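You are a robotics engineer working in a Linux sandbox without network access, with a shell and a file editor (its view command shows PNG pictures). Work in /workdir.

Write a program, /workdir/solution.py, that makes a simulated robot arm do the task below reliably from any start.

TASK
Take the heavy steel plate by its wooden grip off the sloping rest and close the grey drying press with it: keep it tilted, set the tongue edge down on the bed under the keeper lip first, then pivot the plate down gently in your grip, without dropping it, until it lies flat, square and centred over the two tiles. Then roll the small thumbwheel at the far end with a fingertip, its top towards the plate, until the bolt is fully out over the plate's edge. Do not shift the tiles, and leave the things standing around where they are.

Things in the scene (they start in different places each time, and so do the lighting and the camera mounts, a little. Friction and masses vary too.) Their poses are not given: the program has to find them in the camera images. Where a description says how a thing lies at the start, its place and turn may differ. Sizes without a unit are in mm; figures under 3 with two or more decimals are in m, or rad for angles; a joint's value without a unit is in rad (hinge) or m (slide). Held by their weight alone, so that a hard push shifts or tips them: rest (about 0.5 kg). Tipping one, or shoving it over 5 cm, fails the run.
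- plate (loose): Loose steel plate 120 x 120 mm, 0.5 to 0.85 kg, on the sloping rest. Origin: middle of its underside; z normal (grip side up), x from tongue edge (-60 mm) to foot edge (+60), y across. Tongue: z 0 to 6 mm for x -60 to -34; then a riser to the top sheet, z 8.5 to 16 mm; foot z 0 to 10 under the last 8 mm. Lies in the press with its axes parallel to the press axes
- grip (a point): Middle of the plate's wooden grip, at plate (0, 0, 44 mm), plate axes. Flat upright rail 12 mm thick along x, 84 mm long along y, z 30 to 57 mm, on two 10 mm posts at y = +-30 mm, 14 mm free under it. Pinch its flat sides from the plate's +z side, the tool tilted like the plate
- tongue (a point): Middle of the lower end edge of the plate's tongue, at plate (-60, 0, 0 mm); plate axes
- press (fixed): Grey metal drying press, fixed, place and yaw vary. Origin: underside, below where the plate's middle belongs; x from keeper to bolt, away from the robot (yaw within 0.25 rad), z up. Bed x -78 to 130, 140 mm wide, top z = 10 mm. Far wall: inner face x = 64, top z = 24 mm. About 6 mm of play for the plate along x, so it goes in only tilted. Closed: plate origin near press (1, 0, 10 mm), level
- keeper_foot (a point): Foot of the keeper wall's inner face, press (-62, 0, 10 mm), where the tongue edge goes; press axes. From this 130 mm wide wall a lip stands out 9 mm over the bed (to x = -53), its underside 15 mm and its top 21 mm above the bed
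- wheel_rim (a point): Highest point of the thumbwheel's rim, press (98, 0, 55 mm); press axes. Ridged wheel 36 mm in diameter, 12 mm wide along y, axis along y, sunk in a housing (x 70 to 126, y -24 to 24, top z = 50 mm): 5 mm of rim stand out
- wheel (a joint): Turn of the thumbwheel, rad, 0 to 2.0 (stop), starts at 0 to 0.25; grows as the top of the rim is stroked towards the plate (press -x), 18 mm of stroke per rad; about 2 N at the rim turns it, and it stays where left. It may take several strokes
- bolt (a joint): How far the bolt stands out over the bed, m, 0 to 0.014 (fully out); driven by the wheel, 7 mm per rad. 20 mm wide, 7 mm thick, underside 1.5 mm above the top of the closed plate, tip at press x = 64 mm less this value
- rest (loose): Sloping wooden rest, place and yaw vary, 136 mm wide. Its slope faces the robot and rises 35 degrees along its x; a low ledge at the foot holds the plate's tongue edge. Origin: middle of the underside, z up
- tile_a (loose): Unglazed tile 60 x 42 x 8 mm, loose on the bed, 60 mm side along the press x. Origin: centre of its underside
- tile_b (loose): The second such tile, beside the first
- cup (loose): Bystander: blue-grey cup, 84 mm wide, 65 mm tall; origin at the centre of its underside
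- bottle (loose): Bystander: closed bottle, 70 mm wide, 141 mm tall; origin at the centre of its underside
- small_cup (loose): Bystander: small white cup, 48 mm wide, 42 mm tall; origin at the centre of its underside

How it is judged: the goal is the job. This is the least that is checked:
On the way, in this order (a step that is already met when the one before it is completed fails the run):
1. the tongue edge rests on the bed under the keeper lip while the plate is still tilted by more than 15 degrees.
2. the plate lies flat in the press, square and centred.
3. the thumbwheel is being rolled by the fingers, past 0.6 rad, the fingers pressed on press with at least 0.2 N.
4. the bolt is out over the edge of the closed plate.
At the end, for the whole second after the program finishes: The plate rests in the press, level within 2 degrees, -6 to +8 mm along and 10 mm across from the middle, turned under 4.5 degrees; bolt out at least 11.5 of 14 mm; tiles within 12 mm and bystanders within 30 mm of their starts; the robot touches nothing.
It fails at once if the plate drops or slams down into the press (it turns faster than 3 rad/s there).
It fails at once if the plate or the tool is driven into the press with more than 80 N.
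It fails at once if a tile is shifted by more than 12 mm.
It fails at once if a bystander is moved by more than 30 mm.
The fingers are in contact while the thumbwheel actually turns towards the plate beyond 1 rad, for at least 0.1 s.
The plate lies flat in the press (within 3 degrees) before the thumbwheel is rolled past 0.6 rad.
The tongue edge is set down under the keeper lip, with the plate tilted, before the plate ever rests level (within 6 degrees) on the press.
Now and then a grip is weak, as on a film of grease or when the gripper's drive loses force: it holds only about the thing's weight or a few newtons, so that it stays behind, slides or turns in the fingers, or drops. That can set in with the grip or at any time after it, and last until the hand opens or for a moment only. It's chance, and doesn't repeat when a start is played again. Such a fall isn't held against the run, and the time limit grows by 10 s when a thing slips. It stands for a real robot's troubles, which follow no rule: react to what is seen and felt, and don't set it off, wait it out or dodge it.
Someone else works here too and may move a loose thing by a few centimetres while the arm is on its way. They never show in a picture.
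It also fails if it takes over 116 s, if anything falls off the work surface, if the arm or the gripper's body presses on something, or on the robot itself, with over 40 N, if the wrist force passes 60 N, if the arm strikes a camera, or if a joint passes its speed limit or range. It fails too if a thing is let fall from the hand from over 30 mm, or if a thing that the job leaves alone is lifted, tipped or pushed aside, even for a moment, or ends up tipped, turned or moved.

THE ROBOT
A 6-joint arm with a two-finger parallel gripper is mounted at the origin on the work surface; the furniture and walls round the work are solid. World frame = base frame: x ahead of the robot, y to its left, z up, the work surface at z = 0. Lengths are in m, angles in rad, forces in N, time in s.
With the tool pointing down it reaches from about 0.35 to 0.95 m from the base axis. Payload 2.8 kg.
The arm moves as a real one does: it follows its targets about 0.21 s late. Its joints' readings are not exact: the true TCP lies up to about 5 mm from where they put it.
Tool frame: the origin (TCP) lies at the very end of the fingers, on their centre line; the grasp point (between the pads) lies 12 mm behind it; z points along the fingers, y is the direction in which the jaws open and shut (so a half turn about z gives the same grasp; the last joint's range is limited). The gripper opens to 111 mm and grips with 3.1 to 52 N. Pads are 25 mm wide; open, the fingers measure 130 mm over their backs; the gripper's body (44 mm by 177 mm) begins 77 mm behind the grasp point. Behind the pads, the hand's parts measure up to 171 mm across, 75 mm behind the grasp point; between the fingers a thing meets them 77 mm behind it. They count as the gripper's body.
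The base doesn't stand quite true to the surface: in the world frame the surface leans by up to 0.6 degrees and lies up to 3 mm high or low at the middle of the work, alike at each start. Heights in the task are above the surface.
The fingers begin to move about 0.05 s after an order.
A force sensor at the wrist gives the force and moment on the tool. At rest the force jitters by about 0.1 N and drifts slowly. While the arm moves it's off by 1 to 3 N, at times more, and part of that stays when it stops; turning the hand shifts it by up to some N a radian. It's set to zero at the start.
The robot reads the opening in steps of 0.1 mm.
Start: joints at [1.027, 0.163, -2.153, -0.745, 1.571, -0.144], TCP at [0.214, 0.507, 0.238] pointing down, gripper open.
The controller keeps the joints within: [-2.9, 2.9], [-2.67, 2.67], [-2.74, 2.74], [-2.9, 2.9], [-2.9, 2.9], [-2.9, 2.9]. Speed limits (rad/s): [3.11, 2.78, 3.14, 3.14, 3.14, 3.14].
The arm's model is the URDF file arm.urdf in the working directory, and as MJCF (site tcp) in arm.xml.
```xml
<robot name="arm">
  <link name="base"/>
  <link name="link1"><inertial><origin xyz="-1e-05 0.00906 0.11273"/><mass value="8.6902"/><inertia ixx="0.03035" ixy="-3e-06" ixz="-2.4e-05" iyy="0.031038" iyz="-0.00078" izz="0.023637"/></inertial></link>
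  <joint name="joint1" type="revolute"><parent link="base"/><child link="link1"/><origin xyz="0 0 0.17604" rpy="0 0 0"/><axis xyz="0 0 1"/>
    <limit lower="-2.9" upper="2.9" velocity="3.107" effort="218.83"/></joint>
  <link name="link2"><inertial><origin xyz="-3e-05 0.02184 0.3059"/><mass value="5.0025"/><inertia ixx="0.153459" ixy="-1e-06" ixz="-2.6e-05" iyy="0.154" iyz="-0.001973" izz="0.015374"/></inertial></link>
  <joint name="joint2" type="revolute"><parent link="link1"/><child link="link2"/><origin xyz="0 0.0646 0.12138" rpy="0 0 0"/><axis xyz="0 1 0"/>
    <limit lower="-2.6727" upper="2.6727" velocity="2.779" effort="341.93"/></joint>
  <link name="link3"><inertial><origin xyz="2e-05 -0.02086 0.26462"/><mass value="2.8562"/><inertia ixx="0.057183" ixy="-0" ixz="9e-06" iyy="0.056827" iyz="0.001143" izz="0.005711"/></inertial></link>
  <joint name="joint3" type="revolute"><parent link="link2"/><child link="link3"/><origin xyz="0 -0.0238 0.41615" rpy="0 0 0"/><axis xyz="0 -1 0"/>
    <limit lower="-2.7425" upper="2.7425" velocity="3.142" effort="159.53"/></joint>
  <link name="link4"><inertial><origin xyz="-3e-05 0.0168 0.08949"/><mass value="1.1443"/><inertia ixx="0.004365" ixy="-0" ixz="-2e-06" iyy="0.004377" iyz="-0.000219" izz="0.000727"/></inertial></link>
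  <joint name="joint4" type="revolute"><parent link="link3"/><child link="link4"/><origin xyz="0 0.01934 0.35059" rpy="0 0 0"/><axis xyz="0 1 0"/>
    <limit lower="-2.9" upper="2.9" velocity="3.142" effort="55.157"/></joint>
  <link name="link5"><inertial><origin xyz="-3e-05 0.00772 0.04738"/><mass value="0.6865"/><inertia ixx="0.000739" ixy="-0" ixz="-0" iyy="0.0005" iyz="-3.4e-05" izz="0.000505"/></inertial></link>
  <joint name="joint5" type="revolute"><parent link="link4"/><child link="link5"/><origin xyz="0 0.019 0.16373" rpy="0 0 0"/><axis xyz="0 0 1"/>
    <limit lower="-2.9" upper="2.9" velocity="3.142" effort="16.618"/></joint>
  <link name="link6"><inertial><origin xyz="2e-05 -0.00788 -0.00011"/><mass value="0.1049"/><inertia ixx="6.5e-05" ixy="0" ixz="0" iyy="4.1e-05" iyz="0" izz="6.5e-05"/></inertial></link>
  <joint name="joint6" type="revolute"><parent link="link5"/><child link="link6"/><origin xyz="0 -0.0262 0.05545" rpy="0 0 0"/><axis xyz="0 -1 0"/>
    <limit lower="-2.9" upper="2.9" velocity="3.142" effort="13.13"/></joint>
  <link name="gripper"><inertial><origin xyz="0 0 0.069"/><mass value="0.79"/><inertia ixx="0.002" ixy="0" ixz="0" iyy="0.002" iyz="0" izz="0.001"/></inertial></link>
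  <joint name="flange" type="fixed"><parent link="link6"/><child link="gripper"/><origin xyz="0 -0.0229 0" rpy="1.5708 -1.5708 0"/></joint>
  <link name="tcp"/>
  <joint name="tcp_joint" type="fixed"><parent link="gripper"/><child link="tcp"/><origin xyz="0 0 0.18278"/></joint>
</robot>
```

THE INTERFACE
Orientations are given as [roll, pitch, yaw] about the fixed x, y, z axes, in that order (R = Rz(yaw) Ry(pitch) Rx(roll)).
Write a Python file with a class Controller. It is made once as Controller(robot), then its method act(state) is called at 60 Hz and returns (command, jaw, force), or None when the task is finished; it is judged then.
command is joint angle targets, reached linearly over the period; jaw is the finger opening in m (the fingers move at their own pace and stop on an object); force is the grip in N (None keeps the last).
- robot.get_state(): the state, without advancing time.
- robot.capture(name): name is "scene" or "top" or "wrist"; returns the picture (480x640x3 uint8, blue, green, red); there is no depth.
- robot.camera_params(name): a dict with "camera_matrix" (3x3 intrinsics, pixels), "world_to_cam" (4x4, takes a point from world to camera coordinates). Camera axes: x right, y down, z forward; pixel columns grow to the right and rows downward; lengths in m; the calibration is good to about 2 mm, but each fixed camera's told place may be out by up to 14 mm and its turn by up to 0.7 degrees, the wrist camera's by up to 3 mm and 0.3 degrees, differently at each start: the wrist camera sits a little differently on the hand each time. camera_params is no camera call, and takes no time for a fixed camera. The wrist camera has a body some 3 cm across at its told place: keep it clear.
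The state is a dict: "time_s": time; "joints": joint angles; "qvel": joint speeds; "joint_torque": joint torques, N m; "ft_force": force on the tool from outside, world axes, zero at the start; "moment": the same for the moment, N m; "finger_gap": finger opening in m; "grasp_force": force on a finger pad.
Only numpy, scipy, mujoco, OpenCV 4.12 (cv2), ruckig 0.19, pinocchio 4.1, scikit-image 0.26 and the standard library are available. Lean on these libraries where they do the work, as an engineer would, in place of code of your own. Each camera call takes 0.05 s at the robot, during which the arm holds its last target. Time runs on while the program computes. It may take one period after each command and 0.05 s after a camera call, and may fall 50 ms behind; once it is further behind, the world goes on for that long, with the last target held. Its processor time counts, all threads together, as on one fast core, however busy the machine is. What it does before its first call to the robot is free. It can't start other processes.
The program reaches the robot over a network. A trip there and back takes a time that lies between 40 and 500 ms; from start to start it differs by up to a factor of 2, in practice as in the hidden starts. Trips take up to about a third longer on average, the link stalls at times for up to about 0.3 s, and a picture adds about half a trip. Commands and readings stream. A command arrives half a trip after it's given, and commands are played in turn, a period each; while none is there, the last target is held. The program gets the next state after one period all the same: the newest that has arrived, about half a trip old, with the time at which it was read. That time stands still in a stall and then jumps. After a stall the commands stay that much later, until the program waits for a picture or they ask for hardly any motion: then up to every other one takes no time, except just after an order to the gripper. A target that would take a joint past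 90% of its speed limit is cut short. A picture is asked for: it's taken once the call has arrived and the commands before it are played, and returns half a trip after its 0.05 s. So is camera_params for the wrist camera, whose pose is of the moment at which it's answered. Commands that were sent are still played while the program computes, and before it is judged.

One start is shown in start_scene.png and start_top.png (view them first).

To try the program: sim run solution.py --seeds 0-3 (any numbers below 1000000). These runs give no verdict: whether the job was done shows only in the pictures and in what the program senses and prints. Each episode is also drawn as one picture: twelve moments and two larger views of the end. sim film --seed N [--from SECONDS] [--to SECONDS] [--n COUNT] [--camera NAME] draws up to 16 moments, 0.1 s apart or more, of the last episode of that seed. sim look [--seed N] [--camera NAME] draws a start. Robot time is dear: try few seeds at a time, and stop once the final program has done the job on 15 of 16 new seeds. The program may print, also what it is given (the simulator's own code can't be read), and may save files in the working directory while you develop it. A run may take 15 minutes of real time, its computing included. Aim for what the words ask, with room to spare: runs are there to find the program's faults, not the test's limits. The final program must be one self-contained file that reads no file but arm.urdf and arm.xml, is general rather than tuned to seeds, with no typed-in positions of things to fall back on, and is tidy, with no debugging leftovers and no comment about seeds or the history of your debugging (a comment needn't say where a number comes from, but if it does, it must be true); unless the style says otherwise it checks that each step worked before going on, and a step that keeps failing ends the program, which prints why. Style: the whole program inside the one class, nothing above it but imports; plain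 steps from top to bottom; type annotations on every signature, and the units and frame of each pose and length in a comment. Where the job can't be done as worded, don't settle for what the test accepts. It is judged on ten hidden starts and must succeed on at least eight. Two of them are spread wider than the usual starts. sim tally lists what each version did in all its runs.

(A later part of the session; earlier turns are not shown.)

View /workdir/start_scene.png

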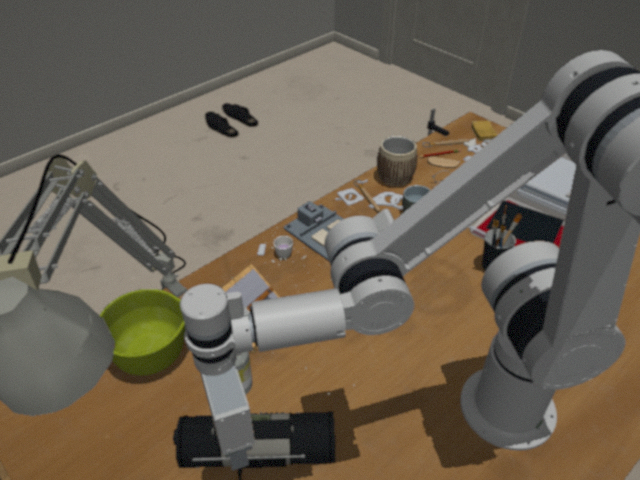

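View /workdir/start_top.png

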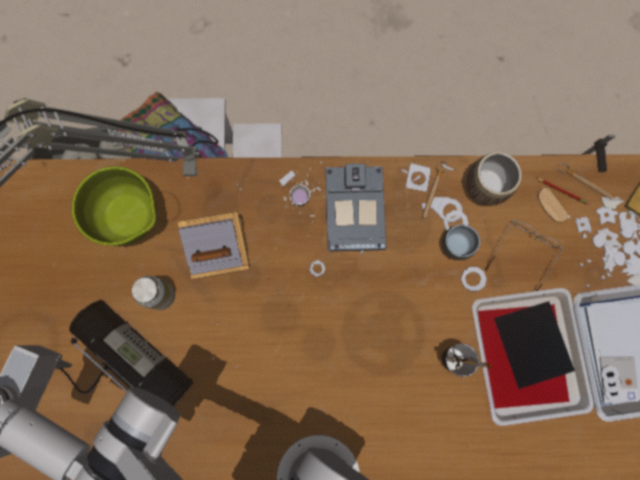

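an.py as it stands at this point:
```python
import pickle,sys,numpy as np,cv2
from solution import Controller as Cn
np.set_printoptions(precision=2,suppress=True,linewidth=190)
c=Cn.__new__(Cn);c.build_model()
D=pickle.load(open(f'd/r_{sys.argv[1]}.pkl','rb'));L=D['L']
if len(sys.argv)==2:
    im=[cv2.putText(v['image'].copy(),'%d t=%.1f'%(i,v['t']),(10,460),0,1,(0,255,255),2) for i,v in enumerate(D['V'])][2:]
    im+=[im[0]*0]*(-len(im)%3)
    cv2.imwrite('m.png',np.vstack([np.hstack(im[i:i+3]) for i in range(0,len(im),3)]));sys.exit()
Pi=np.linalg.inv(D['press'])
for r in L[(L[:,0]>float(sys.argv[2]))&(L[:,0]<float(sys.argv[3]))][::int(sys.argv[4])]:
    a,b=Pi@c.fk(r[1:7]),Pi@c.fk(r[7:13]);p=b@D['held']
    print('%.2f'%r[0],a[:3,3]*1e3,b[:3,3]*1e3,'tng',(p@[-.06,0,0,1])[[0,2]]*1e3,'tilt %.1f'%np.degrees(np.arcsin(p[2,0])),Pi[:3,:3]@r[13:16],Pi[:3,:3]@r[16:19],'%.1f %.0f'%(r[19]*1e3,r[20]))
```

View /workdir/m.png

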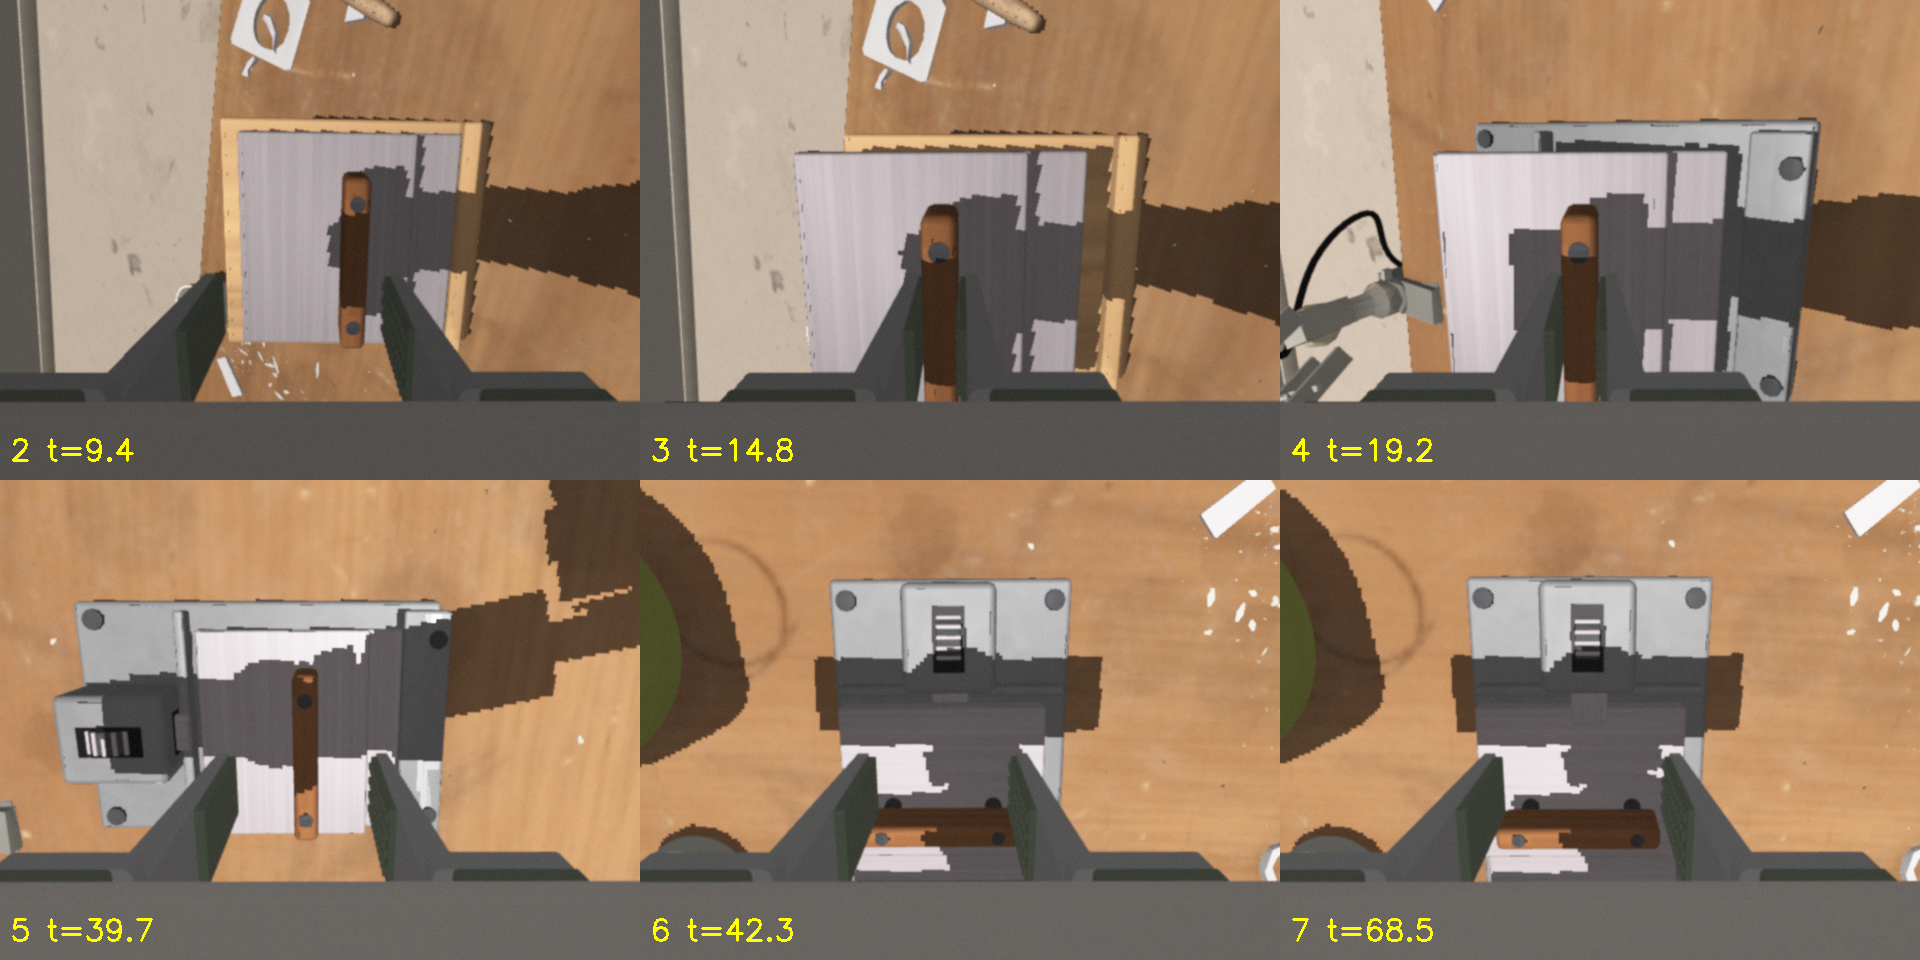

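```bash
cd /workdir; python an.py 518_211 63.5 67.5 8;python an.py 518_211 9.5 19.5 15; python -c "
import pickle,cv2,numpy as np
D=pickle.load(open('d/r_518_211.pkl','rb'))
cv2.imwrite('m.png',np.hstack([cv2.resize(cv2.convertScaleAbs(v['image'][170:290,240:380],alpha=2),None,fx=5,fy=5,interpolation=cv2.INTER_CUBIC) for v in D['V'][-2:]]))"
```

View /workdir/m.png

View /workdir/pics/film_6_3.png

```text
63.52 [106.99  -0.    56.16] [108.95   0.06  55.98] tng [107.23  22.35] tilt 0.0 [-0.57 -2.89 11.91] [-0.56  0.25  0.02] 0.5 6
63.65 [106.99  -0.    56.16] [109.19   0.07  55.98] tng [107.48  22.36] tilt 0.0 [-0.47 -2.85 12.08] [-0.54  0.2   0.01] 0.5 6
63.77 [106.99  -0.    56.16] [109.22   0.05  56.  ] tng [107.52  22.37] tilt 0.0 [-0.38 -2.86 11.93] [-0.55  0.2   0.02] 0.5 6
63.92 [106.99  -0.    56.16] [109.18   0.03  55.95] tng [107.47  22.33] tilt 0.0 [-0.15 -2.61 12.12] [-0.55  0.2   0.02] 0.5 6
64.05 [106.99  -0.    56.16] [109.19   0.05  55.98] tng [107.49  22.36] tilt 0.0 [-0.41 -3.03 11.95] [-0.54  0.2   0.02] 0.5 6
64.16 [106.99  -0.    56.16] [109.21   0.05  56.  ] tng [107.5   22.37] tilt 0.0 [-0.49 -2.67 12.3 ] [-0.53  0.2   0.03] 0.5 6
64.31 [106.52  -0.    56.16] [109.22   0.03  55.99] tng [107.52  22.37] tilt 0.0 [-0.08 -2.91 12.02] [-0.54  0.18  0.03] 0.5 6
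64.44 [104.94  -0.    56.16] [109.19   0.05  55.97] tng [107.48  22.34] tilt 0.0 [-0.4  -2.53 12.21] [-0.54  0.19  0.02] 0.5 6
64.58 [103.35  -0.    56.16] [109.19   0.05  55.98] tng [107.48  22.35] tilt 0.0 [-0.16 -2.8  12.08] [-0.54  0.2   0.01] 0.5 6
64.72 [101.76  -0.    56.16] [109.19   0.06  55.97] tng [107.48  22.34] tilt 0.0 [-0.08 -2.84 12.09] [-0.55  0.2   0.03] 0.5 6
64.85 [100.17  -0.    56.16] [109.2    0.05  55.99] tng [107.5   22.37] tilt 0.0 [-0.22 -2.76 12.1 ] [-0.54  0.2   0.02] 0.5 6
64.98 [98.58 -0.   56.16] [109.19   0.1   55.98] tng [107.5   22.35] tilt 0.0 [-0.27 -2.93 12.1 ] [-0.55  0.19  0.03] 0.5 6
65.09 [96.99 -0.   56.16] [109.17   0.08  55.95] tng [107.46  22.32] tilt 0.0 [-0.31 -2.81 12.01] [-0.55  0.19  0.02] 0.5 6
65.25 [95.4  -0.   56.16] [109.15   0.04  55.96] tng [107.45  22.34] tilt 0.0 [ 0.67 -2.6  12.46] [-0.49 -0.05  0.02] 0.5 6
65.37 [93.81 -0.   56.16] [108.41  -0.04  56.01] tng [106.76  22.35] tilt 0.0 [ 1.63 -0.64 12.43] [-0.11 -0.28  0.01] 0.5 6
65.52 [92.22 -0.   56.16] [106.52  -0.24  56.  ] tng [104.86  22.33] tilt 0.1 [ 0.81  3.39 11.29] [ 0.82 -0.06 -0.04] 0.5 6
65.64 [90.63 -0.   56.16] [105.23  -0.41  56.04] tng [103.57  22.36] tilt 0.1 [ 1.66  7.57 10.29] [ 1.56 -0.21 -0.07] 0.5 5
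65.76 [89.04 -0.   56.16] [104.25  -0.53  56.05] tng [102.59  22.33] tilt 0.1 [2.58 7.13 9.41] [ 1.52 -0.36 -0.04] 0.5 5
65.92 [87.99 -0.   56.16] [102.67  -0.63  56.06] tng [101.    22.31] tilt 0.1 [2.08 8.61 9.89] [ 1.83 -0.29 -0.03] 0.5 5
66.03 [87.99 -0.   56.98] [101.44  -0.67  56.08] tng [99.77 22.29] tilt 0.2 [ 1.59  9.38 10.02] [ 2.04 -0.17 -0.05] 0.5 5
66.17 [88.   -0.   60.19] [99.91 -1.12 56.1 ] tng [98.21 22.32] tilt 0.2 [5.95 3.65 6.95] [ 0.73 -1.17 -0.01] 0.5 3
66.31 [88. -0. 61.] [98.58 -1.52 56.12] tng [96.88 22.35] tilt 0.1 [6.78 1.5  6.63] [ 0.41 -1.35 -0.01] 0.5 3
66.45 [86.94 -0.   62.43] [96.99 -1.91 56.08] tng [95.24 22.34] tilt 0.1 [6.89 1.41 6.65] [ 0.31 -1.37 -0.01] 0.5 3
66.57 [82.09 -0.   68.97] [95.78 -2.16 56.07] tng [94.03 22.34] tilt 0.1 [7.05 0.98 6.77] [ 0.29 -1.36 -0.02] 0.5 3
66.72 [74.43 -0.   79.32] [94.7  -2.4  56.26] tng [92.89 22.53] tilt 0.1 [3.35 0.57 3.54] [ 0.14 -0.7  -0.01] 0.5 2
66.82 [66.51 -0.   90.  ] [92.96 -2.77 56.77] tng [91.03 23.07] tilt 0.1 [ 0.29 -0.31 -0.47] [-0.02  0.01 -0.01] 0.5 0
66.98 [ 58.6   -0.   100.68] [90.85 -2.82 60.22] tng [88.83 26.54] tilt 0.1 [ 0.57 -0.56  0.26] [-0.02 -0.01 -0.01] 8.9 0
67.12 [ 51.6   -0.   110.14] [88.43 -1.36 62.08] tng [86.47 28.43] tilt 0.0 [ 0.15 -0.45 -0.29] [-0.01 -0.03 -0.  ] 24.9 0
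67.23 [ 48.31  -0.   114.57] [84.2  -0.67 65.21] tng [82.21 31.6 ] tilt 0.0 [ 0.08 -0.11 -0.35] [-0.01 -0.02  0.  ] 39.2 0
67.37 [ 48.  -0. 115.] [78.31 -0.17 73.81] tng [76.38 40.19] tilt 0.0 [ 0.05 -0.38  0.39] [-0.02 -0.02 -0.  ] 55.4 0
9.53 [  -1.7  -371.71  151.82] [  -2.06 -371.48  153.49] tng [-31.58  91.95] tilt 34.8 [-0.6  -1.26 -0.39] [-0.07  0.38 -0.02] 60.0 0
9.77 [   3.5  -372.11  135.45] [  -2.26 -371.61  153.29] tng [-31.8   91.77] tilt 34.8 [-0.38 -0.97 -0.04] [-0.08  0.39 -0.01] 60.0 0
10.03 [   9.55 -372.58  116.42] [  -2.26 -371.65  153.37] tng [-31.79  91.84] tilt 34.8 [-0.51 -1.08 -0.34] [-0.09  0.39 -0.01] 60.0 0
10.28 [  15.47 -373.04   97.79] [  -2.92 -371.17  149.4 ] tng [-32.49  87.88] tilt 34.8 [-0.49 -1.08 -0.31] [-0.06  0.41 -0.01] 60.0 0
10.53 [  17.31 -373.18   92.02] [   2.32 -374.35  132.67] tng [-27.2   71.12] tilt 34.8 [-0.9  -0.93 -0.45] [-0.08  0.39 -0.01] 60.0 0
10.76 [  17.31 -373.18   92.02] [   9.15 -373.05  115.7 ] tng [-20.17  54.05] tilt 35.0 [-0.64 -0.73 -0.96] [-0.06  0.39 -0.01] 60.0 0
11.02 [  17.31 -373.18   92.02] [  14.99 -372.83   97.6 ] tng [-14.22  35.91] tilt 35.1 [-0.41 -1.12 -0.4 ] [-0.07  0.39 -0.02] 60.0 0
11.27 [  17.31 -373.18   92.02] [  17.03 -373.07   92.78] tng [-12.03  31.02] tilt 35.2 [-0.84 -1.08 -0.57] [-0.06  0.4  -0.02] 60.0 0
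11.53 [  17.31 -373.18   92.02] [  17.46 -373.32   92.76] tng [-11.53  30.96] tilt 35.3 [-0.61 -0.97 -0.59] [-0.06  0.4  -0.02] 60.0 0
11.77 [  17.31 -373.18   92.02] [  17.34 -373.22   92.17] tng [-11.7   30.39] tilt 35.2 [-0.75 -1.21 -0.47] [-0.07  0.39 -0.01] 60.0 0
12.03 [  17.31 -373.18   92.02] [  17.33 -373.19   92.08] tng [-11.71  30.31] tilt 35.2 [-0.89 -1.03 -0.45] [-0.06  0.4  -0.03] 60.0 0
12.28 [  17.31 -373.18   92.02] [  17.32 -373.2    92.04] tng [-11.73  30.27] tilt 35.2 [-0.63 -0.91 -0.52] [-0.06  0.39 -0.02] 59.8 0
12.51 [  17.31 -373.18   92.02] [  17.3  -373.19   92.02] tng [-11.75  30.25] tilt 35.2 [-1.02 -0.76 -0.5 ] [-0.06  0.4  -0.01] 35.6 0
12.78 [  17.31 -373.18   92.17] [  17.12 -373.5    91.78] tng [-12.    30.05] tilt 35.1 [-0.6  -1.26 -6.79] [-0.2   1.22 -0.04] 11.8 50
13.03 [  17.34 -373.12  102.59] [  17.14 -373.51   91.8 ] tng [-11.98  30.07] tilt 35.1 [-0.53 -1.01 -6.13] [-0.18  1.16 -0.02] 11.8 50
13.26 [  17.38 -373.04  117.44] [  17.12 -373.49   91.8 ] tng [-12.    30.07] tilt 35.1 [-0.89 -1.03 -6.32] [-0.18  1.16 -0.01] 11.8 50
13.53 [  17.41 -372.99  126.95] [  17.16 -373.51   91.92] tng [-11.95  30.18] tilt 35.2 [-0.93 -0.99 -7.28] [-0.17  1.27  0.  ] 11.8 50
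13.76 [  17.41 -372.99  127.02] [  18.09 -374.05  103.06] tng [-10.91  41.27] tilt 35.2 [-1.11 -1.45 -5.64] [-0.17  1.16 -0.01] 11.8 50
14.84 [  17.41 -372.99  127.41] [  17.4  -372.92  126.9 ] tng [-11.65  65.14] tilt 35.2 [-1.14 -1.14 -6.61] [-0.17  1.15 -0.02] 11.8 50
15.10 [  17.3  -371.23  127.75] [  17.44 -372.93  127.01] tng [-11.61  65.24] tilt 35.2 [-0.9  -1.24 -6.18] [-0.19  1.15 -0.  ] 11.8 50
15.35 [  16.   -350.32  127.06] [  17.42 -372.97  127.03] tng [-11.62  65.26] tilt 35.2 [-0.78 -1.13 -6.42] [-0.19  1.15 -0.02] 11.8 50
15.60 [  13.27 -306.42  125.6 ] [  17.4  -372.93  127.51] tng [-11.66  65.74] tilt 35.2 [-0.56 -0.69 -6.66] [-0.19  1.16 -0.03] 11.8 50
15.85 [  10.18 -256.84  123.96] [  17.06 -367.77  126.95] tng [-12.3   65.31] tilt 35.0 [-0.93 -1.63 -7.48] [-0.25  1.25 -0.06] 11.8 50
16.09 [   7.1  -207.26  122.32] [  16.58 -346.52  129.46] tng [-12.72  67.8 ] tilt 35.0 [-1.51 -1.74 -6.66] [-0.24  1.13 -0.07] 11.8 50
16.34 [   4.01 -157.68  120.68] [  13.66 -303.73  125.64] tng [-16.58  64.4 ] tilt 34.2 [-0.48 -1.79 -6.48] [-0.18  1.13 -0.02] 11.8 50
16.59 [   0.92 -108.09  119.03] [  10.68 -254.84  123.81] tng [-20.37  62.96] tilt 33.5 [-0.8  -0.77 -5.73] [-0.14  1.1  -0.01] 11.8 50
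16.84 [ -2.16 -58.53 117.39] [   7.53 -205.35  122.06] tng [-24.31  61.6 ] tilt 32.8 [ 0.4  -0.02 -6.73] [-0.11  1.08 -0.01] 11.8 50
17.09 [ -4.66 -18.38 116.06] [   2.76 -155.63  120.18] tng [-29.88  60.15] tilt 32.0 [-0.4  -0.1  -5.42] [-0.12  1.05 -0.01] 11.8 50
17.35 [ -5.66  -2.39 115.53] [  -3.59 -104.76  114.77] tng [-37.46  55.43] tilt 30.8 [-0.3  -1.65 -6.28] [-0.09  1.04 -0.02] 11.8 50
17.60 [ -6.06  -1.87 113.78] [ -6.66 -56.23 113.4 ] tng [-41.16  54.43] tilt 30.2 [-0.8  -0.25 -6.14] [-0.05  1.02 -0.  ] 11.8 50
17.84 [-9.04 -1.87 99.79] [ -9.19 -19.81 112.5 ] tng [-44.13  53.81] tilt 29.8 [-1.64  0.26 -6.22] [0.01 1.05 0.03] 11.8 50
18.10 [-9.69 -1.87 96.72] [ -6.83  -4.28 114.81] tng [-41.58  56.01] tilt 30.0 [-1.15 -0.77 -6.  ] [-0.01  1.    0.01] 11.8 50
18.35 [-9.69 -1.87 96.72] [ -5.87  -2.21 113.4 ] tng [-40.5   54.53] tilt 30.1 [-0.25 -0.57 -5.58] [-0.04  0.98 -0.  ] 11.8 50
19.41 [-9.87 -1.92 93.19] [-9.76 -1.89 96.53] tng [-44.47  37.71] tilt 30.0 [-0.72 -0.98 -5.89] [-0.06  1.02 -0.02] 11.8 50
```

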